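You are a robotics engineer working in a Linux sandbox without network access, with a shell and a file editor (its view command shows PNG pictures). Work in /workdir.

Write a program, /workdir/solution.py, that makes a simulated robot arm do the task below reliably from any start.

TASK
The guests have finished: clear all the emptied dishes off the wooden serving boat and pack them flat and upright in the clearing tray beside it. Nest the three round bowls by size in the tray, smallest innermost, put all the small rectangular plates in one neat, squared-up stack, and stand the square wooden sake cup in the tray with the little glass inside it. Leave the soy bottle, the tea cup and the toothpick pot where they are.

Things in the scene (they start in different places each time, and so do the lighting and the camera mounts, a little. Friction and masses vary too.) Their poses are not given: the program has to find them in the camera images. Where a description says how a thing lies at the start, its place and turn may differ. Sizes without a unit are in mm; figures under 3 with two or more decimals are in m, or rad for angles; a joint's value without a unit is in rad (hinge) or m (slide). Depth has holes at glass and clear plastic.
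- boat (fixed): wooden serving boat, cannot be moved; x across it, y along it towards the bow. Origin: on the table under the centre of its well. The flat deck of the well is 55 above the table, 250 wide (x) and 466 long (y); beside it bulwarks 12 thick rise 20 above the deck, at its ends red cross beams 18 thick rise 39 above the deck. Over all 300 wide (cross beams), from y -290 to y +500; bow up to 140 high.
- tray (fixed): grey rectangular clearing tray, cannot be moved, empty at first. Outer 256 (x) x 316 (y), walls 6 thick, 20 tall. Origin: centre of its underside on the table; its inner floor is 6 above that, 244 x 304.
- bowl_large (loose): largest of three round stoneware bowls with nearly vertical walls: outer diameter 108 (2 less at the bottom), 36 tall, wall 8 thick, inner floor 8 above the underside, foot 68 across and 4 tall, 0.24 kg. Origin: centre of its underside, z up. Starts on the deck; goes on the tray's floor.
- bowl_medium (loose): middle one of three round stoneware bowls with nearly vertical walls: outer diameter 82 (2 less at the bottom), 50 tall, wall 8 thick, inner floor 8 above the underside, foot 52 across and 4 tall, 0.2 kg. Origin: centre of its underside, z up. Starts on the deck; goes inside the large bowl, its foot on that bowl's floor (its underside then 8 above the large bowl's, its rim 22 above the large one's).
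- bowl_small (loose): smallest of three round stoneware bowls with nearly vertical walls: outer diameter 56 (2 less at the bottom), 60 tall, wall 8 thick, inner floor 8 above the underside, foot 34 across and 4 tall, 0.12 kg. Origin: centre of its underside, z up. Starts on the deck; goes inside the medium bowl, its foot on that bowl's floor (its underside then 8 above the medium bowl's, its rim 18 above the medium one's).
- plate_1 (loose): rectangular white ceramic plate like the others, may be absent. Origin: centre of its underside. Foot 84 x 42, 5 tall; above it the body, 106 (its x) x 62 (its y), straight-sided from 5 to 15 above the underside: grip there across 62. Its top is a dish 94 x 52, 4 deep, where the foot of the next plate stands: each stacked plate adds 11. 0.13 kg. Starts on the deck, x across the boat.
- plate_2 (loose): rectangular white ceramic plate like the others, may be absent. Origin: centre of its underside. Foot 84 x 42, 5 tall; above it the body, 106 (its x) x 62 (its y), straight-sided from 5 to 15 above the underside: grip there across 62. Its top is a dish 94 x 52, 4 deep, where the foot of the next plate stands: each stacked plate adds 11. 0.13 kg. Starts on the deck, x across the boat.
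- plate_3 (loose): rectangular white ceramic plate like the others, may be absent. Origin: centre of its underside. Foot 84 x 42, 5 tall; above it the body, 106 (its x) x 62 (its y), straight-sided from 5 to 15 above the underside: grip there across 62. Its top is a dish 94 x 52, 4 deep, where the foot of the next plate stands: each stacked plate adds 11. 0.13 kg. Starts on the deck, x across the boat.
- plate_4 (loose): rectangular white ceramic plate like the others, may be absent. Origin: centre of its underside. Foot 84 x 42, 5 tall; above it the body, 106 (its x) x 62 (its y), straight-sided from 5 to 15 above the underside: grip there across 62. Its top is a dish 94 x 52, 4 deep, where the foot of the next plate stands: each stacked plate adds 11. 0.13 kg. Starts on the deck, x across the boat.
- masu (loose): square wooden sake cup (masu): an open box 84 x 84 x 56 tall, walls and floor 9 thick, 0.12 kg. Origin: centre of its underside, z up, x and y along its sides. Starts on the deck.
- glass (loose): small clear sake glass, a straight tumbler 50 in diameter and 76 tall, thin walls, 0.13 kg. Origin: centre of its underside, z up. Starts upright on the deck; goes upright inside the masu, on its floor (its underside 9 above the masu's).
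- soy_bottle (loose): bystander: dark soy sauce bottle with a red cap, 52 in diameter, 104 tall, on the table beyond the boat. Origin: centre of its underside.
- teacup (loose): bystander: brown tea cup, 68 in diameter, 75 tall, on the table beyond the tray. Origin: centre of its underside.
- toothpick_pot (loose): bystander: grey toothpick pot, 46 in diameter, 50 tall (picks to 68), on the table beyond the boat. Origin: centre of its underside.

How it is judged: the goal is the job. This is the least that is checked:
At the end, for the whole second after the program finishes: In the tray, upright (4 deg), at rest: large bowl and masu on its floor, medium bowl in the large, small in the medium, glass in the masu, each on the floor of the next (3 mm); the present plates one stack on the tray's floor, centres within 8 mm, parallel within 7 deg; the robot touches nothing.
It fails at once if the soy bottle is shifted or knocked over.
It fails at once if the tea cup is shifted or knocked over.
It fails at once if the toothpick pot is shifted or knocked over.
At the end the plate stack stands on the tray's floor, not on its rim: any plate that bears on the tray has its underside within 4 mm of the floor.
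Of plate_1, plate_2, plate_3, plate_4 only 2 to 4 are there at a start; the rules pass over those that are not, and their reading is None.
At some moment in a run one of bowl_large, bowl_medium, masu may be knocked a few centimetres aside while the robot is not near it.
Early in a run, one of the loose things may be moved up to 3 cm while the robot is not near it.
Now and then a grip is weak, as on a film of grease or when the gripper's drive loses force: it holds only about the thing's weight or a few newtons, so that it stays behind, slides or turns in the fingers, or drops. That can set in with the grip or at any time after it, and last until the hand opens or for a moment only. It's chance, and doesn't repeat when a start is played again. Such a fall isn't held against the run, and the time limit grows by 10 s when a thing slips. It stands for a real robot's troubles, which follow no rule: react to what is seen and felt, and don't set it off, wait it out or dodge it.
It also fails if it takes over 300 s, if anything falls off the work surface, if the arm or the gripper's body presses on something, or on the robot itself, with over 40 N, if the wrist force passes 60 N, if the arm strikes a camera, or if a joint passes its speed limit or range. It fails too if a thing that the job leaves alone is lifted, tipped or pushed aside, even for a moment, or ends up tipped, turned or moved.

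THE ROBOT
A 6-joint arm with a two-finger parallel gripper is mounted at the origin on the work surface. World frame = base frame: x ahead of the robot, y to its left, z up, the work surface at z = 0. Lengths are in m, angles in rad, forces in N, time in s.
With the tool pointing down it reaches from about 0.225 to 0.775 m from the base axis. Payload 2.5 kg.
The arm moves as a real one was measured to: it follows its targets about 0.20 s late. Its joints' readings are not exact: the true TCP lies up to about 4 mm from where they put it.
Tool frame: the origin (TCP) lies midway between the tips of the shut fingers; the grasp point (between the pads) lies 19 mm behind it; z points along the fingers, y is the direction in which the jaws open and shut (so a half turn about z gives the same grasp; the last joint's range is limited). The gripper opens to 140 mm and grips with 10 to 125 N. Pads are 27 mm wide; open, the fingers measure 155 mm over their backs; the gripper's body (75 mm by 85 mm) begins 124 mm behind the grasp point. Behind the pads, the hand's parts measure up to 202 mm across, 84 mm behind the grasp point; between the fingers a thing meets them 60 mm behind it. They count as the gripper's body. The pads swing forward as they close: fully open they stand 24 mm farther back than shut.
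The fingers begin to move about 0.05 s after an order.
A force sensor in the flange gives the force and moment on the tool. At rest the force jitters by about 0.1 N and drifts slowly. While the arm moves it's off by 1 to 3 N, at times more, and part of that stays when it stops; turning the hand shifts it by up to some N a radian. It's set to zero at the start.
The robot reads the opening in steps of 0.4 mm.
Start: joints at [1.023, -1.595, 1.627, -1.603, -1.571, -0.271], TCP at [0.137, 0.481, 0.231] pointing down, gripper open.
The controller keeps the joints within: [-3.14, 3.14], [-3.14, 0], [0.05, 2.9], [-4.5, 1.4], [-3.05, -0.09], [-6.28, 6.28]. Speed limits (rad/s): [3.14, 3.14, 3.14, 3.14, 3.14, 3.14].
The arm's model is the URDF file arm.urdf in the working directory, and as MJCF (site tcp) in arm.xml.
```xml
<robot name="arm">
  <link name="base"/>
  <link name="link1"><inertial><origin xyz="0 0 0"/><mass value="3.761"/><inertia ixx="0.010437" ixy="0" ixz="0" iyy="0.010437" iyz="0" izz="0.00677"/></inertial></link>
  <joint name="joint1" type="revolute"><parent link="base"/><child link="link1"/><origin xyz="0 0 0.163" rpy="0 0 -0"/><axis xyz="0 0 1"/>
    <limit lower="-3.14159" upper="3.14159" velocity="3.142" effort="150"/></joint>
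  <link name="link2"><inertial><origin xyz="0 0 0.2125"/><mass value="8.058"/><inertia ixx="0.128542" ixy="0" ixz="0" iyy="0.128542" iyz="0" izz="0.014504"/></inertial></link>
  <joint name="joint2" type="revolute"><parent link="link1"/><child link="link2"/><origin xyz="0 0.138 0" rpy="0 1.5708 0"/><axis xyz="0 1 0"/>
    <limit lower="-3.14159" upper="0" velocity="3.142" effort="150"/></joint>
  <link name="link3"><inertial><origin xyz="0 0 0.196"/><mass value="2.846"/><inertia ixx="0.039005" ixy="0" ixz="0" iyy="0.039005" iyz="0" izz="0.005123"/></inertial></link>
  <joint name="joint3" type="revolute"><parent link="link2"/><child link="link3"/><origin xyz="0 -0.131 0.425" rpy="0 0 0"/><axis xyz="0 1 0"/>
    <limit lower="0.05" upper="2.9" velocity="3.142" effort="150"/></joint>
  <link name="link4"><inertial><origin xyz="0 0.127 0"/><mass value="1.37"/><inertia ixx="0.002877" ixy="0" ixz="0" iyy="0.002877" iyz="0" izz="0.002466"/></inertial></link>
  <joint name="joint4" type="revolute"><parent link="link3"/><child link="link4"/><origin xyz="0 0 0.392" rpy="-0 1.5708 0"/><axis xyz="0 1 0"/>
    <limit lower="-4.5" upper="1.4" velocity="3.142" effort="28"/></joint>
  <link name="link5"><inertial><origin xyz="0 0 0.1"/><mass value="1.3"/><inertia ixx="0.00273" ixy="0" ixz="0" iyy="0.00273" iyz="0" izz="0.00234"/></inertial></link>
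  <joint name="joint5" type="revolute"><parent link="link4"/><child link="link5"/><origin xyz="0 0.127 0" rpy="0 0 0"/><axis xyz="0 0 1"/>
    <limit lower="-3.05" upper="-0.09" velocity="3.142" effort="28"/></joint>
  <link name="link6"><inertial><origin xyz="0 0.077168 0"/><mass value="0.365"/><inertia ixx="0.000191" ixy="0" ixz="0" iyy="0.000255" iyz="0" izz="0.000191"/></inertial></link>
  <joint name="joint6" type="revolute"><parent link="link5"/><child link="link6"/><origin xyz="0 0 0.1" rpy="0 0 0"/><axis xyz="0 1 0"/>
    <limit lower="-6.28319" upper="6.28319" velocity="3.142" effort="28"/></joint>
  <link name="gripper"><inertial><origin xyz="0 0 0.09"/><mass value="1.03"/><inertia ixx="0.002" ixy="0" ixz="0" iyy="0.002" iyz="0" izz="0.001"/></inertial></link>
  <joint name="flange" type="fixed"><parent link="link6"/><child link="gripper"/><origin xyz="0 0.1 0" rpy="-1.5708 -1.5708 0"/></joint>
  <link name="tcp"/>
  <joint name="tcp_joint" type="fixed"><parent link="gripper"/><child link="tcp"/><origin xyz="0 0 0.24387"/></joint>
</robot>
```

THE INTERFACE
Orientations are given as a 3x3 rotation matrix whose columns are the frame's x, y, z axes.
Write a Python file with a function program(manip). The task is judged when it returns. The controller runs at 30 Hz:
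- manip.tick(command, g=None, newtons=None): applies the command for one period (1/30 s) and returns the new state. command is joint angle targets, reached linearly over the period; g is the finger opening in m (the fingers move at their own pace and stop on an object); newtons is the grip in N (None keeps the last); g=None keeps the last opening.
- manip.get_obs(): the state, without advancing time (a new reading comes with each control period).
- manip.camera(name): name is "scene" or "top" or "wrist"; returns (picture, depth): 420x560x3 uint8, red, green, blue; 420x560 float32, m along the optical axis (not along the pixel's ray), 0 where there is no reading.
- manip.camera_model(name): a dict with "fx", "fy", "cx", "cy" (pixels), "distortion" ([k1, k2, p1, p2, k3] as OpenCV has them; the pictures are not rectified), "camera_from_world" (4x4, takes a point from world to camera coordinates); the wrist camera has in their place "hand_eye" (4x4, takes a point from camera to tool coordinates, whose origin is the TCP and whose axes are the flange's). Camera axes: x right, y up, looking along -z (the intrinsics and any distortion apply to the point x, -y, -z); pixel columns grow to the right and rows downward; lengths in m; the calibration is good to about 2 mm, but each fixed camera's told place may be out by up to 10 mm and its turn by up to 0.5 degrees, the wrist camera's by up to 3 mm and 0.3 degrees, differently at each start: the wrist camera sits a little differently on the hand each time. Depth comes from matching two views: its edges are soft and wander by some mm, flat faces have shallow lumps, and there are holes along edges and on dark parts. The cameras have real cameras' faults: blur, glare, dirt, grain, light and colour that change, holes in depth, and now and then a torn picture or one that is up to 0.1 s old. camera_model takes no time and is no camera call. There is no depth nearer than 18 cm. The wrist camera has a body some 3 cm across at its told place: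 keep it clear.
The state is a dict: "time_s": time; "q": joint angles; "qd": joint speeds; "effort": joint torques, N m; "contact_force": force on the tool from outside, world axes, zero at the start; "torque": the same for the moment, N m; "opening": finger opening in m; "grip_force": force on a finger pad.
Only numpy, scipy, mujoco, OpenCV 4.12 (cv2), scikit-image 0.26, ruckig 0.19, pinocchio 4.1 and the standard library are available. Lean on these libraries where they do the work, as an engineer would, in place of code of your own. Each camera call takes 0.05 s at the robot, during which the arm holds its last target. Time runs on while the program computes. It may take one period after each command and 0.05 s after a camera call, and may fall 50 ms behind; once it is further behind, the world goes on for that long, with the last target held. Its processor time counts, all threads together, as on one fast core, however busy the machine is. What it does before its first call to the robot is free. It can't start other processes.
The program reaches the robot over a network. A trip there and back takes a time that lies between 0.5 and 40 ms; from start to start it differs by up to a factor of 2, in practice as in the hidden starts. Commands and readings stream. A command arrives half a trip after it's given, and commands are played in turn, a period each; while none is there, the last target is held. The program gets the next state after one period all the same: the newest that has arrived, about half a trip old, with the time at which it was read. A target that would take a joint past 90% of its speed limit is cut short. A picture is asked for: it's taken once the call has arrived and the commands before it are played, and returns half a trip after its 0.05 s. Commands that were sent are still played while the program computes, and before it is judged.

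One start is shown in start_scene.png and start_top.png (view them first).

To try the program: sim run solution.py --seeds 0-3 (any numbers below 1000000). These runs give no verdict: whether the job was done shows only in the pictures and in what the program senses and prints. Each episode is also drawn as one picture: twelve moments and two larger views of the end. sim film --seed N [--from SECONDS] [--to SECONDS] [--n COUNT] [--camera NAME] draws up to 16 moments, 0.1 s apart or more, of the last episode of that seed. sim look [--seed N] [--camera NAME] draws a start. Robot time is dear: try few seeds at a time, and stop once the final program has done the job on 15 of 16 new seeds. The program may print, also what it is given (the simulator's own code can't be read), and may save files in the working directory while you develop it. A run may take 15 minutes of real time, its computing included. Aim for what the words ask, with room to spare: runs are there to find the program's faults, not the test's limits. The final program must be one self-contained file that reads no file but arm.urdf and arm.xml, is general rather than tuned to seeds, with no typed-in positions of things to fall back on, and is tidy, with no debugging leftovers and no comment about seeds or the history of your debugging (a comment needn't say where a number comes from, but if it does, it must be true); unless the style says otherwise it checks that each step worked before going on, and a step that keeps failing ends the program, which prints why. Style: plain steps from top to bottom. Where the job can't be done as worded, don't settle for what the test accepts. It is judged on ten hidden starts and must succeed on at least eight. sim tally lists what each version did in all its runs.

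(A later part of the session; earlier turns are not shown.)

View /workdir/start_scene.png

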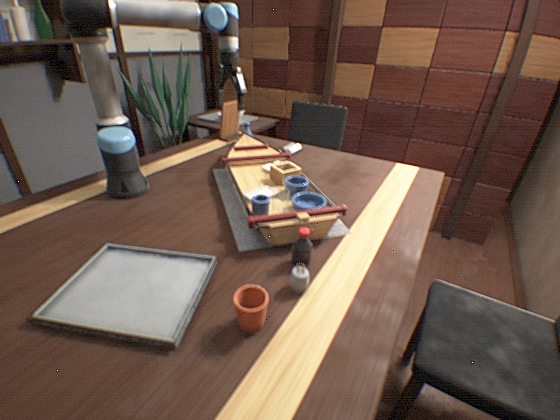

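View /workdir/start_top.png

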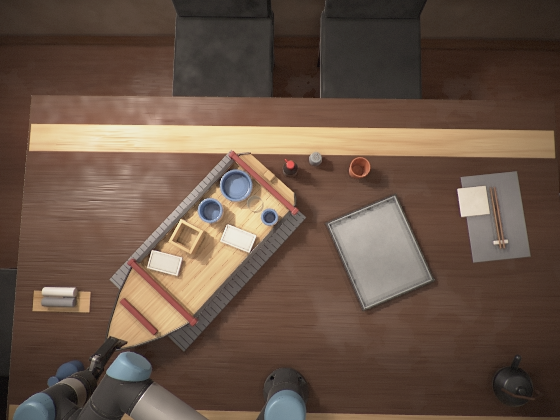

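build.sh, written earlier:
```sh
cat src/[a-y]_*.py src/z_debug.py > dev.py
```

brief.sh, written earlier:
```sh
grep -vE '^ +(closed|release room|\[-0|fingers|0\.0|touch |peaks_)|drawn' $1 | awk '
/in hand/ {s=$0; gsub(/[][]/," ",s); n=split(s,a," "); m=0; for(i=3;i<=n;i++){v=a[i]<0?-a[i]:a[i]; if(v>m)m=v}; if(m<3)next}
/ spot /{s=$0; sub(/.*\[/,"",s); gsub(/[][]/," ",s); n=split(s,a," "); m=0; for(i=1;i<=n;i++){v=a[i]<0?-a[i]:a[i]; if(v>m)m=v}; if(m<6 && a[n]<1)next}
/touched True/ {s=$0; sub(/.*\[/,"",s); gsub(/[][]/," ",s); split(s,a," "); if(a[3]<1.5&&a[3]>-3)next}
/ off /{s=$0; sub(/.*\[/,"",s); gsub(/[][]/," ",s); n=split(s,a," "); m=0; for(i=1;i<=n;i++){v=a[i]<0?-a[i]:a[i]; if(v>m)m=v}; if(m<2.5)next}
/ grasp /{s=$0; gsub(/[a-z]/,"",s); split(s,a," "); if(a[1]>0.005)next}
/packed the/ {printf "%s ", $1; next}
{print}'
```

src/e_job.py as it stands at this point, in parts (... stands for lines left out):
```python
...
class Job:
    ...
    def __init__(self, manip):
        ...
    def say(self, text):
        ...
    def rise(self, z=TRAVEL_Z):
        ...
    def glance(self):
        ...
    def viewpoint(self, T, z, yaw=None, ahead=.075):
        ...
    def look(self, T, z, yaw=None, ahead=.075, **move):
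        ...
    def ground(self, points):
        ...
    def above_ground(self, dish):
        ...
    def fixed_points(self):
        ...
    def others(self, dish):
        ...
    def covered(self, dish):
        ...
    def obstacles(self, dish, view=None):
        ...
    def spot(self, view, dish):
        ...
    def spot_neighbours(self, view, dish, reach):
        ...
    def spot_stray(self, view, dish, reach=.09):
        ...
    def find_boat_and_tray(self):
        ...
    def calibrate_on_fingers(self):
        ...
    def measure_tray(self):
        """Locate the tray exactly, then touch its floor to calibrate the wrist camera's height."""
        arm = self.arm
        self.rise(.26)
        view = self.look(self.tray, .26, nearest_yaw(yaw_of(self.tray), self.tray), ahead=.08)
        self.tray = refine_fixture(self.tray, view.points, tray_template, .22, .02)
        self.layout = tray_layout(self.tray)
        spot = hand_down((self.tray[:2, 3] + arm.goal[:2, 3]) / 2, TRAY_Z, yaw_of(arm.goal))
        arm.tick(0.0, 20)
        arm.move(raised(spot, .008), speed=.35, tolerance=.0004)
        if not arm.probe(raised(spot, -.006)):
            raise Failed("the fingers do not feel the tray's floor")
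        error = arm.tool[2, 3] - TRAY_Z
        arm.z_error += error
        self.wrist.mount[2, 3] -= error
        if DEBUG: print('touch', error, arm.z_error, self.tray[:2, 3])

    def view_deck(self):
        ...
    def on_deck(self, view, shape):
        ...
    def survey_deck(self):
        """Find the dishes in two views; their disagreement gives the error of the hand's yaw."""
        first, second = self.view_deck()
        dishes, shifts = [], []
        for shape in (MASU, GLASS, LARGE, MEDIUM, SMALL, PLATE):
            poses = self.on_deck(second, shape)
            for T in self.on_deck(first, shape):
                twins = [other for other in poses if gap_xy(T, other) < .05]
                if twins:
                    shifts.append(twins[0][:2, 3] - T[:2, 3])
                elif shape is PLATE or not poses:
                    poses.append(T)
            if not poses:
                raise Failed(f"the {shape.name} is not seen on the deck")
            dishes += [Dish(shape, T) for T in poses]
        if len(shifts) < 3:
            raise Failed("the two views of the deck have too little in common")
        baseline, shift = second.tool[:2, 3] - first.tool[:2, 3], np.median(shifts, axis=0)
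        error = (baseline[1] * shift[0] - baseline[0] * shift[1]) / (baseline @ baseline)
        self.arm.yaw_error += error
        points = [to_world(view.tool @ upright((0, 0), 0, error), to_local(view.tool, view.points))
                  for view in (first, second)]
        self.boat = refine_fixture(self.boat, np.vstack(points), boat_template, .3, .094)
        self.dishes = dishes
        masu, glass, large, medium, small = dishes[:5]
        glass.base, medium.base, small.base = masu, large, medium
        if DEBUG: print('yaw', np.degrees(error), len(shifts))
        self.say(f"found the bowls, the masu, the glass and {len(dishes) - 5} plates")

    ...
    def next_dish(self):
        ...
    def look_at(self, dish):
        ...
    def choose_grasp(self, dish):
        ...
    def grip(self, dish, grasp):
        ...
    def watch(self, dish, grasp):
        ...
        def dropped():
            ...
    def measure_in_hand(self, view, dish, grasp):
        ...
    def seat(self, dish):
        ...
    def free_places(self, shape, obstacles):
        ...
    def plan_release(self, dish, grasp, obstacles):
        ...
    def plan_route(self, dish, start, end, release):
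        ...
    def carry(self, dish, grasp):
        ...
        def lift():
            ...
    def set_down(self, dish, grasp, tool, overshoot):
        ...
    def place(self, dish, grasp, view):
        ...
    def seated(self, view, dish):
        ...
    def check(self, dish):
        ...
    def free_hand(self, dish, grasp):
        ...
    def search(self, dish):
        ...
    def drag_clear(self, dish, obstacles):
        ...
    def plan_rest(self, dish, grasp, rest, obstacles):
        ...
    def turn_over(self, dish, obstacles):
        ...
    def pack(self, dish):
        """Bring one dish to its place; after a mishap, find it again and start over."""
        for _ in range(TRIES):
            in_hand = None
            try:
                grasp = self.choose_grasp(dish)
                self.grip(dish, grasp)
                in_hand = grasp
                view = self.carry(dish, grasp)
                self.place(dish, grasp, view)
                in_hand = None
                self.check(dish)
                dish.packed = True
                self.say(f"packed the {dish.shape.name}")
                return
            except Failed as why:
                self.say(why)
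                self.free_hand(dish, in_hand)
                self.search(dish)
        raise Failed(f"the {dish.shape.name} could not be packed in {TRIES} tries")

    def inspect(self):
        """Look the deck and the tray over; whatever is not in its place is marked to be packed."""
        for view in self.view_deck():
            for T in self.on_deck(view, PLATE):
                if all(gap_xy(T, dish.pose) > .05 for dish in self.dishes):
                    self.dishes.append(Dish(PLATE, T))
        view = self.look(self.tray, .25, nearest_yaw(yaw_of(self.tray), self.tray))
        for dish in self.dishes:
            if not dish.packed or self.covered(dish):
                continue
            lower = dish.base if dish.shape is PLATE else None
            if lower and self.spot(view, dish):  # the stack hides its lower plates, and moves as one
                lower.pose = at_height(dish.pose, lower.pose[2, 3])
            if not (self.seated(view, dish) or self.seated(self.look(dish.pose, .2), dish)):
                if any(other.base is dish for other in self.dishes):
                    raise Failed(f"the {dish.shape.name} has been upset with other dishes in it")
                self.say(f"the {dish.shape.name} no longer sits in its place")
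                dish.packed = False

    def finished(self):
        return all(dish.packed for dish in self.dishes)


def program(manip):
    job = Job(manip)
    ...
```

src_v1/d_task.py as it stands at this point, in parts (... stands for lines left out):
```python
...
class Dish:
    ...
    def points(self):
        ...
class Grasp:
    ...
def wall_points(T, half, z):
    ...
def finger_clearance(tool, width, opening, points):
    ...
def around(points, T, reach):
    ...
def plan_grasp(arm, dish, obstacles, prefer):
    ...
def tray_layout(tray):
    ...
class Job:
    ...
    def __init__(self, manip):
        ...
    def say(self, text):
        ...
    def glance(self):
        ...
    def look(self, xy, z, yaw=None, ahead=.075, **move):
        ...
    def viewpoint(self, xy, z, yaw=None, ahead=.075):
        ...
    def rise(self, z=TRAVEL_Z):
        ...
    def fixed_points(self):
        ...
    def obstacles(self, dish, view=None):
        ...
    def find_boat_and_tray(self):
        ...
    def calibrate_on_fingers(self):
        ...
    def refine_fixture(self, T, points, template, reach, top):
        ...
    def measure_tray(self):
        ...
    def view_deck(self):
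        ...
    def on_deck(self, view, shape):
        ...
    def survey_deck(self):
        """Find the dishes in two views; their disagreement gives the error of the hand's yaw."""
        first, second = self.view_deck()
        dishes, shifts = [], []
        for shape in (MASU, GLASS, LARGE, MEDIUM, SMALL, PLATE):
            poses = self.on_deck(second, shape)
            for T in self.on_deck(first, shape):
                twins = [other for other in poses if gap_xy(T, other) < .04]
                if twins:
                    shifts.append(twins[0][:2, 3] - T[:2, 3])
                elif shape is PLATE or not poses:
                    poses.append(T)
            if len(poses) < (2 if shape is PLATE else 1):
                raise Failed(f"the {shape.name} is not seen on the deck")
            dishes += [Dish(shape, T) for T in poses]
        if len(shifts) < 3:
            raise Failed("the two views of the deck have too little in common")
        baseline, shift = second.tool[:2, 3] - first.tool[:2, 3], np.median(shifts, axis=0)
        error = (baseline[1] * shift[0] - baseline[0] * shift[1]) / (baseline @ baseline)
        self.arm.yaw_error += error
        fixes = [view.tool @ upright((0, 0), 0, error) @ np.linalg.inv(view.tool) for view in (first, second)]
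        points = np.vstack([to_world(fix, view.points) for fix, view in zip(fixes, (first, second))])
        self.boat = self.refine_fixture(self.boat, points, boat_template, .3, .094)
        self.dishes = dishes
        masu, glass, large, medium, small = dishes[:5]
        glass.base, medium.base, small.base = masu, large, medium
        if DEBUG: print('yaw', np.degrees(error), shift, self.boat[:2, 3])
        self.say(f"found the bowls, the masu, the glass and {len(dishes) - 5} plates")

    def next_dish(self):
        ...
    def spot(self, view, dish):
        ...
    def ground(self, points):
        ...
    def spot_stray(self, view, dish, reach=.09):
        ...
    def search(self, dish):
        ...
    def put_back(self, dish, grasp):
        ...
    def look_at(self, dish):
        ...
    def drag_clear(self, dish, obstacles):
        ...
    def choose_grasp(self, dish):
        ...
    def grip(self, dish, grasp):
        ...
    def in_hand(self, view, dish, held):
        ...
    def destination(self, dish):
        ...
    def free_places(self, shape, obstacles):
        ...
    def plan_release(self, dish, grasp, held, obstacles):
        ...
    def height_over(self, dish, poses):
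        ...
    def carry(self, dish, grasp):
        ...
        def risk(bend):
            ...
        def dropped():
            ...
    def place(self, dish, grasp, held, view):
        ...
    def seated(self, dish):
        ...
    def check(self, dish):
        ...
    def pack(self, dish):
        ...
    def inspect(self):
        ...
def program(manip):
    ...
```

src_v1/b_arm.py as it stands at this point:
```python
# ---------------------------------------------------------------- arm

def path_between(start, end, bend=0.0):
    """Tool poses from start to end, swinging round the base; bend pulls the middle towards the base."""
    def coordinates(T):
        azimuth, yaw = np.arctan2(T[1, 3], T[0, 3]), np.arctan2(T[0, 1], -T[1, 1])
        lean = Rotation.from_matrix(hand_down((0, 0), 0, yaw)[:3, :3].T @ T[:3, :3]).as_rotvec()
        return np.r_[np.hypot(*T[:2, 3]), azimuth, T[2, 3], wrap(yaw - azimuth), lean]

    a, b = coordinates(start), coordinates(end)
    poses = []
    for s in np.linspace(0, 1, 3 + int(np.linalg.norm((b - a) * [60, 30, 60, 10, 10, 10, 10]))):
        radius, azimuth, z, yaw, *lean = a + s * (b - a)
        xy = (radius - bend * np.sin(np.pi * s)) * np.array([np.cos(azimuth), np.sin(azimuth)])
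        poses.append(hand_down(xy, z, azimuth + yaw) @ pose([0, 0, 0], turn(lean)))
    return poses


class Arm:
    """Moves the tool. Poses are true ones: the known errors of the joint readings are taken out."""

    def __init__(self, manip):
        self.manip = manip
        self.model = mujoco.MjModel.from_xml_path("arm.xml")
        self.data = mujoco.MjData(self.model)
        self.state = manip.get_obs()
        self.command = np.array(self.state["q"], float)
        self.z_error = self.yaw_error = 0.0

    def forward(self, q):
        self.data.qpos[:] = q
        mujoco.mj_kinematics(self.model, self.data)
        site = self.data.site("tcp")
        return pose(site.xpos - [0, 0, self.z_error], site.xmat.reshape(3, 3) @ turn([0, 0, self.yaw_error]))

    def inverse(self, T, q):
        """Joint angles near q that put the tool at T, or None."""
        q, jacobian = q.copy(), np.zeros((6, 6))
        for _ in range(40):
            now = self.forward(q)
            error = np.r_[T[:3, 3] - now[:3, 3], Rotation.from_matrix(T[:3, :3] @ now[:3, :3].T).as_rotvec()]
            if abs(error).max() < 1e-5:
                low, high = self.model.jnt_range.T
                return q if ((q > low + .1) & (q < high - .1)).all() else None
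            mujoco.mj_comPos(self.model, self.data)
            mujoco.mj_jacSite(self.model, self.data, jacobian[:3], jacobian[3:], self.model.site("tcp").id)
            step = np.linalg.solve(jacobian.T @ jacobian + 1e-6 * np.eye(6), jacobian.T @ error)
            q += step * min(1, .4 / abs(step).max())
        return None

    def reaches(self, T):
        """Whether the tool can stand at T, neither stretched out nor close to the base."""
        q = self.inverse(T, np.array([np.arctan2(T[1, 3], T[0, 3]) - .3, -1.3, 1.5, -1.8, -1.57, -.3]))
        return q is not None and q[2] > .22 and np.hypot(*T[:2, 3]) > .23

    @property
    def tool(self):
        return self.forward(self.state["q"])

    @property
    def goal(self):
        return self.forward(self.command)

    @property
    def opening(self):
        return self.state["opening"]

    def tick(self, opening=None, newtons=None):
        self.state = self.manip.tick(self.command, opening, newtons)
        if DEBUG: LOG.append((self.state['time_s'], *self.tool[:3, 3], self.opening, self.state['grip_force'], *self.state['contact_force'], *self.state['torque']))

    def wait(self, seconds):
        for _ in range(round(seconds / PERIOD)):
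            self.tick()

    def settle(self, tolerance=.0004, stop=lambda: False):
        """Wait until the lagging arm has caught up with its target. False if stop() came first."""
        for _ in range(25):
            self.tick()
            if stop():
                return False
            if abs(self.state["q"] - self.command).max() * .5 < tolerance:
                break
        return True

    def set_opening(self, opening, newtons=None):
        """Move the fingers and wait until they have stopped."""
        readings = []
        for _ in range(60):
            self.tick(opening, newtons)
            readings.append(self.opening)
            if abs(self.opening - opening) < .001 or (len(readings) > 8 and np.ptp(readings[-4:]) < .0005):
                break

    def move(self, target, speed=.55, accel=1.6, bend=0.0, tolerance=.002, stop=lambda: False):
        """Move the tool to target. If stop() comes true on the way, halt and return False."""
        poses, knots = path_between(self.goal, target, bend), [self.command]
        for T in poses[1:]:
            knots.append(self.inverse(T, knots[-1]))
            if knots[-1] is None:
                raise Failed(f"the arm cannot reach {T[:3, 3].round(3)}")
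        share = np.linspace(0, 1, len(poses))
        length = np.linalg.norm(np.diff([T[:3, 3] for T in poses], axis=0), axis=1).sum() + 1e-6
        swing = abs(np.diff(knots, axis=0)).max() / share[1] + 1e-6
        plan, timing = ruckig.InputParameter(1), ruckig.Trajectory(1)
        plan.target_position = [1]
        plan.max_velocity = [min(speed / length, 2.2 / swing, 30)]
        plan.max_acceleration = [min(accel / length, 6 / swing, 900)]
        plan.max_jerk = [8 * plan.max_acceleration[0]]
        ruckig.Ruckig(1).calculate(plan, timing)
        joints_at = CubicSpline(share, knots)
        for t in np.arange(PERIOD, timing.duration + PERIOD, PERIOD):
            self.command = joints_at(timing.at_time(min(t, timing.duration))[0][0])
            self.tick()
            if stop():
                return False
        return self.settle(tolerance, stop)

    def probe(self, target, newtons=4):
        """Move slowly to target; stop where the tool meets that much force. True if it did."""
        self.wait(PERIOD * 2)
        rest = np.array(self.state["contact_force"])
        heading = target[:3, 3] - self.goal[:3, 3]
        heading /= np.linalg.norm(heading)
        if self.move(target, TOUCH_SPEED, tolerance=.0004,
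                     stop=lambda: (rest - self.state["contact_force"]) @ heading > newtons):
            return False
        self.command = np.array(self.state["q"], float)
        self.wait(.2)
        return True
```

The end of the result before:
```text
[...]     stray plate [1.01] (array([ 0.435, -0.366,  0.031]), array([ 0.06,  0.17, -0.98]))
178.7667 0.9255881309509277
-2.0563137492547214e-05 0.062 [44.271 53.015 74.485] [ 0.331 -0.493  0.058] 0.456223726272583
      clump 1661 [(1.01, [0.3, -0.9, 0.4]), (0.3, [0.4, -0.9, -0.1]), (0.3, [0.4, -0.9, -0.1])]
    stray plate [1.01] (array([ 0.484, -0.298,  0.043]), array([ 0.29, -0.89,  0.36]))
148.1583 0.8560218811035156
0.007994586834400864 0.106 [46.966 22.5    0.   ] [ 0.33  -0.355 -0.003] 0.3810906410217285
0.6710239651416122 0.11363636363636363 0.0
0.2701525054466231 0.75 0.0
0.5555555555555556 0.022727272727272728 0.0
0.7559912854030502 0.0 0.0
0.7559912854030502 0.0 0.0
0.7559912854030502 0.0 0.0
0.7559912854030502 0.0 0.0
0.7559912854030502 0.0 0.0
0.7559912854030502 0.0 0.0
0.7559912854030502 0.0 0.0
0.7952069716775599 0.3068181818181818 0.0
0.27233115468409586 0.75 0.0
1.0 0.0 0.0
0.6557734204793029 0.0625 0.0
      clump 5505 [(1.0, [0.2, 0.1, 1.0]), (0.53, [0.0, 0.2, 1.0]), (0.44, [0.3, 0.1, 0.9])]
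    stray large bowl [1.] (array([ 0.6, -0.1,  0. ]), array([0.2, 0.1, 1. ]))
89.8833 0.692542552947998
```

```bash
cd /workdir; rm data/r*; (cat dev.py; echo "SAB.update({'plate':[-9,85]})") > drop.py; sim run drop.py --seeds 3,9 > out.txt; sh brief.sh out.txt; grep closed out.txt | head -9
```

```text
seed 3: ran (202.82 s, 15.91 s of it while the program computed)
  peaks (forces smoothed over 0.04 s; joint_speed as a share of its limit): {'wrist_N': 15.57, 'joint_speed': 0.67}
  printed:
    yaw 0.8960788149848035 7
      12.0 s  found the bowls, the masu, the glass and 4 plates
29.7         in hand [-0.5  0.3  4.1] [-0.1  1.4  0. ]
        spot masu [-26.4  80.1  -0. ] 0.1
        touched True [-0.   0.  -3.3]
46.8 61.6         in hand [-0.1 -0.1  3.3] [ 0.1  0.  -0. ]
77.8 93.5 109.5        >>> test drop at [ 0.546 -0.235  0.111] 117.8583
     118.2 s  the plate slipped out of the fingers
       glass overlap 0.88
        spot plate [-3.6 12.1  0. ] 0.2
          clump 718 [(1.0, [0.3, -0.9, 0.4]), (0.63, [0.3, -0.9, 0.3]), (0.62, [0.3, -0.9, 0.3])]
        stray plate [1.] (array([ 0.484, -0.3  ,  0.042]), array([ 0.28, -0.87,  0.4 ]))
          clump 1514 [(1.01, [0.3, -0.9, 0.4]), (0.28, [0.4, -0.9, 0.0]), (0.24, [0.4, -0.9, 0.0])]
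        stray plate [1.01] (array([ 0.483, -0.3  ,  0.042]), array([ 0.27, -0.87,  0.41]))
        turn 0.0093 [44. 22.  0.] [ 0.33  -0.355 -0.003]
        touched True [ 0.2 -0.2  1.9]
     134.6 s  turned the plate
          clump 4367 [(1.01, [-0.0, 0.0, 1.0]), (1.0, [-0.0, 0.0, 1.0]), (1.0, [-0.0, 0.0, 1.0])]
        stray plate [1.01] (array([ 0.327, -0.35 ,  0.   ]), array([-0.,  0.,  1.]))
152.1      158.6 s  the plate slipped out of the fingers
          clump 5766 [(0.99, [0.0, 0.0, 1.0]), (0.99, [0.0, 0.0, 1.0]), (0.99, [0.0, 0.0, 1.0])]
        stray plate [0.99] (array([0.399, 0.452, 0.055]), array([0., 0., 1.]))
177.1 193.8      200.5 s  all the dishes are packed
    saved data/r460_243
    weak 19.4-27.2 force 21.3 opening 0.083
    weak 34.1-44.4 force 20.0 opening 0.049
    weak 51.7-59.1 force 23.0 opening 0.106
    weak 66.2-75.4 force 24.0 opening 0.081
    weak 82.3-91.1 force 20.1 opening 0.054
    weak 98.7-107.0 force 21.0 opening 0.061
    weak 114.6-117.9 force 21.0 opening 0.061
    weak 127.8-133.9 force 23.6 opening 0.105
    weak 142.5-149.9 force 20.6 opening 0.061
    weak 158.0-158.6 force 20.6 opening 0.061
    weak 165.8-174.7 force 21.0 opening 0.061
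    weak 182.6-191.5 force 20.9 opening 0.061
seed 9: ran (145.32 s, 9.88 s of it while the program computed)
  peaks (forces smoothed over 0.04 s; joint_speed as a share of its limit): {'wrist_N': 29.73, 'joint_speed': 0.67}
  printed:
    yaw 0.955729528005095 6
      11.9 s  found the bowls, the masu, the glass and 2 plates
29.6 47.4 62.4 79.3 94.9 110.1        >>> test drop at [ 0.372 -0.227  0.111] 118.3083
     118.6 s  the plate slipped out of the fingers
        spot masu [-12.6   9.7  -0.1] 0.3
        spot glass [-11.9   9.    0. ] 0.0
          clump 4716 [(1.0, [-0.0, -0.0, 1.0]), (1.0, [-0.0, -0.0, 1.0]), (1.0, [-0.0, -0.0, 1.0])]
        stray plate [1.] (array([ 0.314, -0.265,  0.021]), array([-0.03, -0.02,  1.  ]))
        spot plate [ 0.2 -0.4  0. ] 2.3
136.3      142.8 s  all the dishes are packed
    saved data/r484_237
    weak 18.4-27.2 force 21.9 opening 0.083
    weak 34.5-45.0 force 19.9 opening 0.048
    weak 52.5-59.9 force 23.1 opening 0.107
    weak 67.2-76.9 force 21.2 opening 0.081
    weak 83.5-92.5 force 20.1 opening 0.055
    weak 99.4-107.5 force 20.8 opening 0.061
    weak 115.0-118.4 force 20.8 opening 0.061
    weak 127.3-133.8 force 20.3 opening 0.061
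2 run
        closed 0.0835 21.5
        closed 0.0494 19.8
        closed 0.1065 20.8
        closed 0.0804 21.5
        closed 0.0536 20.4
        closed 0.0609 21.3
        closed 0.0609 21.2
        closed 0.1046 23.6
        closed 0.0609 20.9
```

```bash
cd /workdir; sed -i 's/g < 28/g < 16/' src/z_debug.py; sh build.sh; (cat dev.py; cat <<'E'
def program(manip):
    job = Job(manip); job.find_boat_and_tray(); job.calibrate_on_fingers(); job.measure_tray(); job.survey_deck()
    try:
        for d in (job.dishes[0], max(job.dishes[5:], key=lambda d: plan_grasp(job.arm, d, job.obstacles(d), 0).clearance)):
            ob = job.look_at(d); d.pose = flipped(d.shape, d.pose); job.turn_over(d, ob)
            if d.shape is MASU: job.search(d)
            job.say('staged'); job.pack(d)
    except (Failed, Hopeless) as e: job.say(e)
    save_log(job)
E
) > drop.py; sim run drop.py --seeds 4 > out.txt; sh brief.sh out.txt
```

```text
seed 4: ran (118.62 s, 8.12 s of it while the program computed)
  peaks (forces smoothed over 0.04 s; joint_speed as a share of its limit): {'wrist_N': 21.65, 'joint_speed': 0.67}
  printed:
    yaw 1.0547387403465844 6
      12.4 s  found the bowls, the masu, the glass and 2 plates
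       glass overlap 0.28
        turn 0.0127 [37. 53. 90.] [ 0.458 -0.112  0.032]
      29.0 s  turned the masu
          clump 3887 [(1.0, [-0.5, 0.9, 0.0]), (0.99, [-0.4, 0.9, 0.0]), (0.99, [-0.6, 0.8, 0.0])]
        stray masu [1.] (array([ 0.479, -0.148,  0.042]), array([-0.46,  0.89,  0.  ]))
      31.4 s  staged
          clump 8030 [(1.0, [0.5, -0.9, -0.0]), (1.0, [0.5, -0.9, -0.0]), (1.0, [0.5, -0.9, -0.0])]
        stray masu [1.] (array([ 0.449, -0.101,  0.042]), array([ 0.49, -0.87, -0.  ]))
        turn 0.0334 [45. 45.  0.] [ 0.445 -0.11   0.017]
      46.0 s  turned the masu
60.4         turn -0.0061 [52. 53. 74.] [0.287 0.09  0.031]
      81.4 s  turned the plate
          clump 4012 [(1.0, [-0.0, -0.0, -1.0]), (1.0, [-0.0, -0.0, -1.0]), (1.0, [-0.0, -0.0, -1.0])]
        stray plate [1.] (array([0.287, 0.062, 0.015]), array([-0.  , -0.01, -1.  ]))
      84.3 s  staged
          clump 6230 [(1.01, [0.0, -0.0, -1.0]), (1.0, [0.0, -0.0, -1.0]), (1.0, [0.0, -0.0, -1.0])]
        stray plate [1.01] (array([0.287, 0.062, 0.015]), array([ 0., -0., -1.]))
        turn 0.0038 [52. 53. 74.] [ 0.298 -0.029  0.031]
      99.6 s  turned the plate
          clump 4405 [(1.0, [-0.0, 0.0, 1.0]), (1.0, [-0.0, 0.0, 1.0]), (1.0, [-0.0, 0.0, 1.0])]
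        stray plate [1.] (array([ 0.322, -0.044,  0.   ]), array([-0.,  0.,  1.]))
117.0     saved data/r491_426
1 run
```

```bash
cd /workdir; python3 - <<'E'
exec(open('ed.py').read())
f='src/e_job.py'
between(f,"def program(",None,'''def program(manip):
    job = Job(manip)
    try:
        job.attempt(job.find_boat_and_tray)
        job.attempt(job.calibrate_on_fingers)
        job.attempt(job.measure_tray)
        job.attempt(job.survey_deck)
        job.attempt(job.pack_all)
        job.say("all the dishes are packed")
    except Hopeless as why:
        job.say(f"stopped: {why}")
    if DEBUG: save_log(job)
''')
between(f,"    def finished(self)","\n\ndef program",'''    def pack_all(self):
        """Pack whatever is not yet packed, then inspect the result."""
        while not all(dish.packed for dish in self.dishes):
            self.pack(self.next_dish())
        self.inspect()
        for dish in self.dishes:
            if not dish.packed:
                raise Failed(f"the {dish.shape.name} is not in its place")

    def attempt(self, step):
        """Do the step, up to three times if it fails."""
        for _ in range(3):
            try:
                return step()
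            except Failed as why:
                self.say(why)
        raise Hopeless(f"{step.__name__} keeps failing")
''')
sub(f,'''raise Failed(f"the {dish.shape.name} could not be packed''','''raise Hopeless(f"the {dish.shape.name} could not be packed''',
'''raise Failed(f"the {dish.shape.name} has been upset''','''raise Hopeless(f"the {dish.shape.name} has been upset''',
'''                self.say(f"the {dish.shape.name} no longer sits in its place")\n''','',
"        self.rise(.26)\n","        self.rise(.26)\n        arm.tick(FULL_OPEN)\n",
"            if not poses:\n","            if len(poses) < (2 if shape is PLATE else 1):\n",
'''raise Failed(f"the {shape.name} is not seen on the deck")''','''raise Failed(f"a {shape.name} is not seen on the deck")''')
sub('src/b_arm.py',"        self.state = self.manip.tick(self.command, opening, newtons)\n","        self.state = self.manip.tick(self.command, opening, newtons)\n")
E
cat >> build.sh <<'E'
cat src/[a-y]_*.py | grep -v 'if DEBUG' > solution.py
E
sh build.sh; python3 -c "import solution"; wc -l solution.py; awk 'length>120{print FILENAME": "FNR": "length}' solution.py; cat solution.py | sed -n 1,520p
```

```text
1336 solution.py
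solution.py: 1238: 127
"""Clear the dishes off the serving boat and pack them in the tray.

The top camera finds the boat and the tray; everything else is measured in the wrist camera's
depth picture. Lengths are in m, angles in rad, and poses are 4x4 matrices.
"""
from dataclasses import dataclass, replace
from itertools import product

import cv2
import mujoco
import numpy as np
import ruckig
from scipy.interpolate import CubicSpline
from scipy.optimize import least_squares
from scipy.spatial import cKDTree
from scipy.spatial.transform import Rotation

cv2.setNumThreads(1)

PERIOD = 1 / 30
DECK_Z, DECK_HALF = 0.055, np.array([0.125, 0.233])
TRAY_Z, TRAY_HALF = 0.006, np.array([0.122, 0.152])
FULL_OPEN = 0.140
PAD_HALF, PAD_THICK = 0.0135, 0.0075
WRIST_LENGTH = 0.344  # from the wrist's axis to the TCP
GRIP_NEWTONS = 20     # gentle, so that a dish that meets something slides before the force grows large
RELEASE = 0.010      # how much the fingers open to let go
ROOM = 0.0015        # least clearance at which the fingers go down without feeling their way
TOUCH_SPEED = 0.010  # slow enough to stop on a hard contact
TRAVEL_Z = 0.16      # TCP height at which the empty hand clears everything
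FALLEN = 0.7         # tilt beyond which a dish has to be stood up again
MAX_LEAN = 1.0       # of the hand from the vertical
TRIES = 5


class Failed(Exception):
    """A step did not work; the message says why."""


class Hopeless(Exception):
    """Trying again would not help; the message says why."""


@dataclass(frozen=True)
class Shape:
    """An open cup with upright walls, round or rectangular, origin under its centre."""
    name: str
    half: tuple         # outer half sizes along its x and y
    height: float
    wall: tuple         # wall thickness along its x and y
    floor: float        # inner floor above the underside
    foot: tuple         # how far it stands in from the wall, its height, the radius of the corners above it
    symmetry: float     # smallest turn about z that leaves it the same, 0 if round
    grip_depths: tuple  # how far the fingertips may reach below its rim, best first


LARGE = Shape("large bowl", (.054, .054), .036, (.008, .008), .008, (.020, .004, .009), 0, (.024, .018, .012))
MEDIUM = Shape("medium bowl", (.041, .041), .050, (.008, .008), .008, (.015, .004, .009), 0, (.018,))
SMALL = Shape("small bowl", (.028, .028), .060, (.008, .008), .008, (.011, .004, .009), 0, (.014,))
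MASU = Shape("masu", (.042, .042), .056, (.009, .009), .009, (0, 0, 0), np.pi / 2, (.036, .028, .015))
GLASS = Shape("glass", (.025, .025), .076, (.0004, .0004), .004, (0, 0, 0), 0, (.024, .014))
PLATE = Shape("plate", (.053, .031), .015, (.006, .005), .011, (.0105, .005, 0), np.pi, (.009,))
GLASS_TAPER = .0014  # in the depth picture the glass's wall is a thin cone, this much narrower at the bottom


# ---------------------------------------------------------------- geometry

def pose(position, rotation=np.eye(3)):
    T = np.eye(4)
    T[:3, :3], T[:3, 3] = rotation, position
    return T


def turn(rotation_vector):
    return cv2.Rodrigues(np.asarray(rotation_vector, float))[0]


def upright(xy, z, yaw=0.0):
    return pose([*xy, z], turn([0, 0, yaw]))


def hand_down(xy, z, yaw):
    """Tool pose pointing down, its x axis (the camera's side) heading along yaw."""
    return upright(xy, z, yaw) @ np.diag([1., -1, -1, 1])


def at_height(T, z):
    return pose([*T[:2, 3], z], T[:3, :3])


def raised(T, dz):
    return at_height(T, T[2, 3] + dz)


def to_world(T, points):
    return points @ T[:3, :3].T + T[:3, 3]


def to_local(T, points):
    return (points - T[:3, 3]) @ T[:3, :3]


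def yaw_of(T):
    return np.arctan2(T[1, 0], T[0, 0])


def tilt_of(T):
    return np.arccos(np.clip(T[2, 2], -1, 1))


def nearest_yaw(yaw, T):
    """Yaw or its opposite, whichever heads away from the robot's base at T."""
    return azimuth_of(T) + wrap(yaw - azimuth_of(T), np.pi)


def wrap(angle, period=2 * np.pi):
    return (angle + period / 2) % period - period / 2


def azimuth_of(T):
    return np.arctan2(T[1, 3], T[0, 3])


def lean_of(tool):
    return np.pi - tilt_of(tool)


def gap_xy(A, B):
    return np.linalg.norm(A[:2, 3] - B[:2, 3])


def box_distance(a, b):
    """Signed distance to a corner region, given the signed distances to its two sides."""
    return np.hypot(np.maximum(a, 0), np.maximum(b, 0)) + np.minimum(np.maximum(a, b), 0)


def outline_distance(shape, x, y, inner=False):
    """Signed distance to the shape's outer or inner outline, seen from above."""
    hx, hy = np.subtract(shape.half, shape.wall) if inner else shape.half
    if shape.symmetry:
        return box_distance(abs(x) - hx, abs(y) - hy)
    return np.hypot(x, y) - hx


def surface_distance(shape, points):
    """Signed distance from points in the shape's own frame to its surface."""
    x, y, z = points.T
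    outer, (inset, step, corner) = outline_distance(shape, x, y), shape.foot
    body = np.maximum(box_distance(outer + corner, step + corner - z) - corner, box_distance(outer, z - shape.height))
    solid = np.minimum(body, box_distance(outer + inset, np.maximum(z - shape.height, -z)))
    hollow = box_distance(outline_distance(shape, x, y, inner=True) + corner, shape.floor + corner - z) - corner
    return np.maximum(solid, -hollow)


def outline(shape, z, inset=0.0, count=96):
    """Points round the shape at height z in its own frame."""
    angle = np.linspace(0, 2 * np.pi, count, endpoint=False)
    xy = np.c_[np.cos(angle), np.sin(angle)]
    if shape.symmetry:
        xy /= abs(xy).max(axis=1, keepdims=True)
    return np.c_[xy * np.subtract(shape.half, inset), np.full(count, z)]


def middle(shape, T):
    return T @ pose([0, 0, shape.height / 2])


def flipped(shape, T):
    """The pose turned end for end about the shape's middle."""
    return T @ pose([0, 0, shape.height], turn([np.pi, 0, 0]))


def tip_setback(opening):
    """How far the fingertips stand behind the TCP: they swing on links 0.1 m long."""
    return 0.0999 - np.sqrt(0.01 - (opening / 2 - 0.0049) ** 2)


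# ---------------------------------------------------------------- arm

def path_between(start, end, bend=0.0):
    """Tool poses from start to end, swinging round the base; bend pulls the middle towards the base."""
    def coordinates(T):
        azimuth, yaw = azimuth_of(T), np.arctan2(T[0, 1], -T[1, 1])
        lean = Rotation.from_matrix(hand_down((0, 0), 0, yaw)[:3, :3].T @ T[:3, :3]).as_rotvec()
        return np.r_[np.hypot(*T[:2, 3]), azimuth, T[2, 3], wrap(yaw - azimuth), lean]

    a, b = coordinates(start), coordinates(end)
    poses = []
    for s in np.linspace(0, 1, 3 + int(np.linalg.norm((b - a) * [60, 30, 60, 10, 10, 10, 10]))):
        radius, azimuth, z, yaw, *lean = a + s * (b - a)
        xy = (radius - bend * np.sin(np.pi * s)) * np.array([np.cos(azimuth), np.sin(azimuth)])
        poses.append(hand_down(xy, z, azimuth + yaw) @ pose([0, 0, 0], turn(lean)))
    return poses


class Arm:
    """Moves the tool. Poses are true ones: the known errors of the joint readings are taken out."""

    def __init__(self, manip):
        self.manip = manip
        self.model = mujoco.MjModel.from_xml_path("arm.xml")
        self.data = mujoco.MjData(self.model)
        self.state = manip.get_obs()
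        self.command = np.array(self.state["q"], float)
        self.z_error = self.yaw_error = 0.0

    def forward(self, q):
        self.data.qpos[:] = q
        mujoco.mj_kinematics(self.model, self.data)
        site = self.data.site("tcp")
        return pose(site.xpos - [0, 0, self.z_error], site.xmat.reshape(3, 3) @ turn([0, 0, self.yaw_error]))

    def inverse(self, T, q):
        """Joint angles near q that put the tool at T, or None."""
        q, jacobian = q.copy(), np.zeros((6, 6))
        for _ in range(40):
            now = self.forward(q)
            error = np.r_[T[:3, 3] - now[:3, 3], Rotation.from_matrix(T[:3, :3] @ now[:3, :3].T).as_rotvec()]
            if abs(error).max() < 1e-5:
                low, high = self.model.jnt_range.T
                return q if ((q > low + .1) & (q < high - .1)).all() else None
            mujoco.mj_comPos(self.model, self.data)
            mujoco.mj_jacSite(self.model, self.data, jacobian[:3], jacobian[3:], self.model.site("tcp").id)
            step = np.linalg.solve(jacobian.T @ jacobian + 1e-6 * np.eye(6), jacobian.T @ error)
            q += step * min(1, .4 / abs(step).max())
        return None

    def reaches(self, T):
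        """Whether the tool can stand at T, neither stretched out nor close to the base."""
        q = self.inverse(T, np.array([azimuth_of(T) - .3, -1.3, 1.5, -1.8, -1.57, -.3]))
        wrist = to_world(T, np.array([0, 0, -WRIST_LENGTH]))
        return q is not None and .22 < q[2] < 2.6 and min(np.hypot(*T[:2, 3]), np.hypot(*wrist[:2])) > .23

    @property
    def tool(self):
        return self.forward(self.state["q"])

    @property
    def goal(self):
        return self.forward(self.command)

    @property
    def opening(self):
        return self.state["opening"]

    def tick(self, opening=None, newtons=None):
        self.state = self.manip.tick(self.command, opening, newtons)

    def wait(self, seconds):
        for _ in range(round(seconds / PERIOD)):
            self.tick()

    def settle(self, tolerance=.0004, stop=lambda: False):
        """Wait until the lagging arm has caught up with its target. False if stop() came first."""
        for _ in range(25):
            self.tick()
            if stop():
                return False
            if abs(self.state["q"] - self.command).max() * .5 < tolerance:
                break
        return True

    def set_opening(self, opening, newtons=None):
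        """Move the fingers and wait until they have stopped."""
        readings = []
        for _ in range(60):
            self.tick(opening, newtons)
            readings.append(self.opening)
            if abs(self.opening - opening) < .001 or (len(readings) > 8 and np.ptp(readings[-4:]) < .0005):
                break

    def move(self, target, speed=.55, accel=1.6, bend=0.0, tolerance=.002, stop=lambda: False):
        """Move the tool to target. If stop() comes true on the way, halt and return False."""
        poses, knots = path_between(self.goal, target, bend), [self.command]
        for T in poses[1:]:
            knots.append(self.inverse(T, knots[-1]))
            if knots[-1] is None:
                raise Failed(f"the arm cannot reach {T[:3, 3].round(3)}")
        share = np.linspace(0, 1, len(poses))
        length = np.linalg.norm(np.diff([T[:3, 3] for T in poses], axis=0), axis=1).sum() + 1e-6
        swing = abs(np.diff(knots, axis=0)).max() / share[1] + 1e-6
        plan, timing = ruckig.InputParameter(1), ruckig.Trajectory(1)
        plan.target_position = [1]
        plan.max_velocity = [min(speed / length, 2.2 / swing, 30)]
        plan.max_acceleration = [min(accel / length, 6 / swing, 900)]
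        plan.max_jerk = [8 * plan.max_acceleration[0]]
        ruckig.Ruckig(1).calculate(plan, timing)
        joints_at = CubicSpline(share, knots)
        for t in np.arange(PERIOD, timing.duration + PERIOD, PERIOD):
            self.command = joints_at(timing.at_time(min(t, timing.duration))[0][0])
            self.tick()
            if stop():
                return False
        return self.settle(tolerance, stop)

    def probe(self, target, newtons=4, speed=TOUCH_SPEED, stop=lambda: False):
        """Move to target, but stop where the tool meets that much force. True if it did."""
        self.wait(2 * PERIOD)
        rest = np.array(self.state["contact_force"])
        heading = target[:3, 3] - self.goal[:3, 3]
        heading /= np.linalg.norm(heading) + 1e-9
        if self.move(target, speed, accel=.8, tolerance=.0004,
                     stop=lambda: stop() or (rest - self.state["contact_force"]) @ heading > newtons):
            return False
        self.command = np.array(self.state["q"], float)
        self.wait(.2)
        return True

    def lower(self, target, speed, stop):
        """Go down to just short of an expected contact; if it comes early, back off from it."""
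        if self.probe(target, 9, speed, stop):
            self.move(raised(self.goal, .005), speed=.1)


# ---------------------------------------------------------------- cameras

class Camera:
    def __init__(self, manip, name):
        self.manip, self.name = manip, name
        model = manip.camera_model(name)
        self.K = np.array([[model["fx"], 0, model["cx"]], [0, model["fy"], model["cy"]], [0, 0, 1]])
        self.distortion = np.array(model["distortion"], float)
        self.mount = (np.array(model["hand_eye"]) if name == "wrist"
                      else np.linalg.inv(model["camera_from_world"]))
        pixels = np.dstack(np.meshgrid(np.arange(560.), np.arange(420.))).reshape(-1, 1, 2)
        xy = cv2.undistortPoints(pixels, self.K, self.distortion).reshape(420, 560, 2)
        self.rays = np.dstack([xy[..., 0], -xy[..., 1], -np.ones((420, 560))])

    def depth(self, frames):
        """Mean of several depth pictures, NaN where none has a reading."""
        stack = np.array([self.manip.camera(self.name)[1] for _ in range(frames)])
        readings = (stack > 0).sum(axis=0)
        return stack.sum(axis=0) / np.where(readings, readings, np.nan)

    def points(self, frames):
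        """What the camera sees, in the frame that it is mounted in."""
        return to_world(self.mount, (self.rays * self.depth(frames)[..., None]).reshape(-1, 3))

    def pixels(self, points):
        """Columns and rows at which points in camera coordinates are seen."""
        return cv2.projectPoints(points * [1, -1, -1], np.zeros(3), np.zeros(3),
                                 self.K, self.distortion)[0].reshape(-1, 2)

    def hand_mask(self, opening):
        """The wrist camera's pixels that the hand may cover."""
        inner, tip = opening / 2, -tip_setback(opening)
        pad = [(.016, inner - .002, inner + .011, tip + .002), (.016, inner - .002, inner + .022, tip - .06)]
        links = [(.018, inner - .004, inner + .036, tip - .052), (.024, 0, .085, -.135)]
        mask = np.zeros((420, 560), np.uint8)
        mask[370:] = 1
        for side in (-1, 1):
            for part in (pad, links):
                corners = np.array([(x, side * y, z) for half, y0, y1, z in part
                                    for x in (-half, half) for y in (y0, y1)])
                hull = cv2.convexHull(self.pixels(to_local(self.mount, corners)).round().astype(np.int32))
                cv2.fillConvexPoly(mask, hull, 1)
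        return mask > 0


def fit_plane(xy, z, tolerances):
    """Slopes and offset of the plane that most of the points lie on."""
    A = np.c_[xy, np.ones(len(xy))]
    plane = np.array([0, 0, np.median(z)])
    for tolerance in tolerances:
        near = abs(z - A @ plane) < tolerance
        plane = np.linalg.lstsq(A[near], z[near], rcond=None)[0]
    return plane


class HeightMap:
    """Mean height of points on a square grid; NaN where there are none."""

    def __init__(self, points, centre, reach, cell):
        self.corner, self.cell = np.subtract(centre, reach), cell
        size = int(2 * reach / cell)
        ij = np.floor((points[:, :2] - self.corner) / cell).astype(int)
        inside = ((ij >= 0) & (ij < size)).all(axis=1)
        index = ij[inside, 1] * size + ij[inside, 0]
        count = np.bincount(index, minlength=size * size)
        total = np.bincount(index, points[inside, 2], size * size)
        self.z = (total / np.where(count, count, np.nan)).reshape(size, size)

    def match(self, image, template, reach, yaws):
        """Score, centre and yaw of the best match of template(x, y) in an image of this grid."""
        steps = np.arange(-round(reach / self.cell), round(reach / self.cell) + 1) * self.cell
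        x, y = np.meshgrid(steps, steps)
        image, matches = np.nan_to_num(image).astype(np.float32), []
        for yaw in yaws:
            c, s = np.cos(yaw), np.sin(yaw)
            kernel = template(c * x + s * y, c * y - s * x).astype(np.float32)
            _, score, _, ij = cv2.minMaxLoc(cv2.filter2D(image, -1, kernel, borderType=cv2.BORDER_CONSTANT))
            matches.append((score, self.corner + (np.array(ij) + 0.5) * self.cell, yaw))
        return max(matches, key=lambda match: match[0])


def contrast(high, low):
    return high / high.sum() - low / low.sum()


def boat_template(x, y):
    x, y = abs(x), abs(y)
    return (contrast((x > .125) & (x < .137) & (y < .22), (x > .139) & (x < .16) & (y < .22))
            + contrast((x < .15) & (abs(y - .242) < .009), (x < .12) & (abs(y - .224) < .009)))


def tray_template(x, y):
    distance = abs(np.maximum(abs(x) - .125, abs(y) - .155))
    return contrast(distance < .004, (distance > .006) & (distance < .016))


def refine_fixture(T, points, template, reach, top):
    """The exact pose of the boat or the tray, known to be about at T, whose walls rise to top."""
    grid = HeightMap(points, T[:2, 3], reach + .04, .002)
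    yaws = yaw_of(T) + np.radians(np.arange(-4, 4.1, .5))
    _, xy, yaw = grid.match(grid.z.clip(top - .04, top), template, reach, yaws)
    return upright(xy, 0, yaw)


class View:
    """A wrist depth picture as world points, with the hand's own pixels left out."""

    def __init__(self, camera, depth, tool, opening):
        self.camera, self.tool, self.eye = camera, tool, tool @ camera.mount
        self.hand = camera.hand_mask(opening)
        self.holes = np.isnan(depth) & ~self.hand
        self.depth = np.where(self.hand, np.nan, depth)
        valid = np.isfinite(self.depth)
        self.points = to_world(self.eye, camera.rays[valid] * self.depth[valid, None])
        step = cv2.morphologyEx(np.nan_to_num(self.depth), cv2.MORPH_GRADIENT, np.ones((3, 3), np.uint8))
        self.solid = step[valid] < .005  # false for the points that a soft edge smears through the air

    def level(self, boat, tray):
        """Correct the tool's tilt and height by the flat faces in view; returns the height error."""
        points = self.points[::11]
        on_boat, on_tray = abs(to_local(boat, points)[:, :2]), abs(to_local(tray, points)[:, :2])
        face = np.select([(on_boat < DECK_HALF - .02).all(axis=1), (on_tray < TRAY_HALF - .02).all(axis=1),
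                          (on_boat[:, 0] > .21) & (on_tray > TRAY_HALF + .03).any(axis=1)],
                         [DECK_Z, TRAY_Z, 0], np.inf)
        near = abs(points[:, 2] - face) < .009
        if near.sum() < 300:
            raise Failed("the wrist camera sees no flat face to level by")
        tcp = self.tool[:3, 3]
        sx, sy, error = fit_plane(points[near, :2] - tcp[:2], (points[:, 2] - face)[near], (.004, .002, .0012))
        fix = pose(tcp - [0, 0, error], turn([-sy, sx, 0])) @ pose(-tcp)
        self.points, self.eye, self.tool = to_world(fix, self.points), fix @ self.eye, fix @ self.tool
        return error

    def depth_error(self, points):
        """How much farther than each point the reading along its ray is; NaN without a reading."""
        local = to_local(self.eye, points)
        column, row = self.camera.pixels(local).round().astype(int).T
        inside = (column >= 0) & (column < 560) & (row >= 0) & (row < 420)
        return np.where(inside, self.depth[row.clip(0, 419), column.clip(0, 559)] + local[:, 2], np.nan)


# ---------------------------------------------------------------- finding dishes

def refine(T, residuals, free, pivot, **options):
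    """The pose near T with the least residuals(pose).

    It moves only in the free ones of x, y, z and the turns about them, at height pivot on its own axis.
    """
    start = np.full(len(free), 10.0)  # away from zero, so that the solver's relative steps are of even size

    def moved(values):
        change = np.zeros(6)
        change[free] = values - start
        return T @ pose([0, 0, pivot] + .001 * change[:3], turn(.02 * change[3:])) @ pose([0, 0, -pivot])

    return moved(least_squares(lambda values: residuals(moved(values)), start, xtol=1e-3, max_nfev=15, **options).x)


def fit_surface(shape, T, points, loss, scale):
    return refine(T, lambda P: surface_distance(shape, to_local(P, points)), list(range(6 if shape.symmetry else 5)),
                  shape.height, loss=loss, f_scale=scale, gtol=None)


def thinned(points, count):
    return points[::len(points) // count + 1]


def rim_seen(view, shape, T):
    """The share of the rim that is seen in its place, less twice the share that is seen to be absent."""
    error = view.depth_error(to_world(T, outline(shape, shape.height, np.divide(shape.wall, 2))))
    return (abs(error) < .005).mean() - 2 * (error > .008).mean()


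def fit_dish(view, shape, T):
    """Fit an opaque dish's rim to the depth points, starting from T. None if it is not there."""
    nearby = view.points[(abs(view.points - T[:3, 3]) < .1).all(axis=1)]
    band = min(.012, shape.height - .007)
    for reach in (.006, .003):
        local = to_local(T, nearby)
        points = thinned(nearby[(abs(surface_distance(shape, local)) < reach)
                                & (local[:, 2] > shape.height - band)], 2500)
        if len(points) < 80:
            return None
        T = fit_surface(shape, T, points, "soft_l1", .001)
    beside = view.depth_error(to_world(T, outline(shape, shape.height, -.005)))
    return T if rim_seen(view, shape, T) > .25 and (abs(beside) < .003).mean() < .3 else None


def glass_margin(origin, rays, depths):
    """By how much each ray crosses the glass's wall before its depth; all in the glass's frame."""
    planes = (np.array([[0], [GLASS.height]]) - origin[2]) / rays[:, 2]
    enter, leave = planes.min(axis=0), np.fmin(planes.max(axis=0), depths)
    closest = -(rays[:, :2] @ origin[:2]) / (rays[:, :2] ** 2).sum(axis=1)

    def outside(t):
        x, y, z = (origin + rays * t[:, None]).T
        return np.hypot(x, y) - GLASS.half[0] + GLASS_TAPER * (1 - z / GLASS.height)

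    at_enter, at_leave, at_closest = outside(enter), outside(leave), outside(closest.clip(enter, leave))
    return np.min([-np.min([at_enter, at_leave, at_closest], axis=0),
                   np.maximum(at_enter, at_leave) + GLASS.wall[0], leave - enter + .001], axis=0)


def match_glass(view, T, free, pivot):
    """Fit the glass to the hole that its wall leaves in the depth picture: the pose and the overlap."""
    ends = to_world(T, np.vstack([outline(GLASS, z, -.015, 16) for z in (-.01, GLASS.height + .01)]))
```

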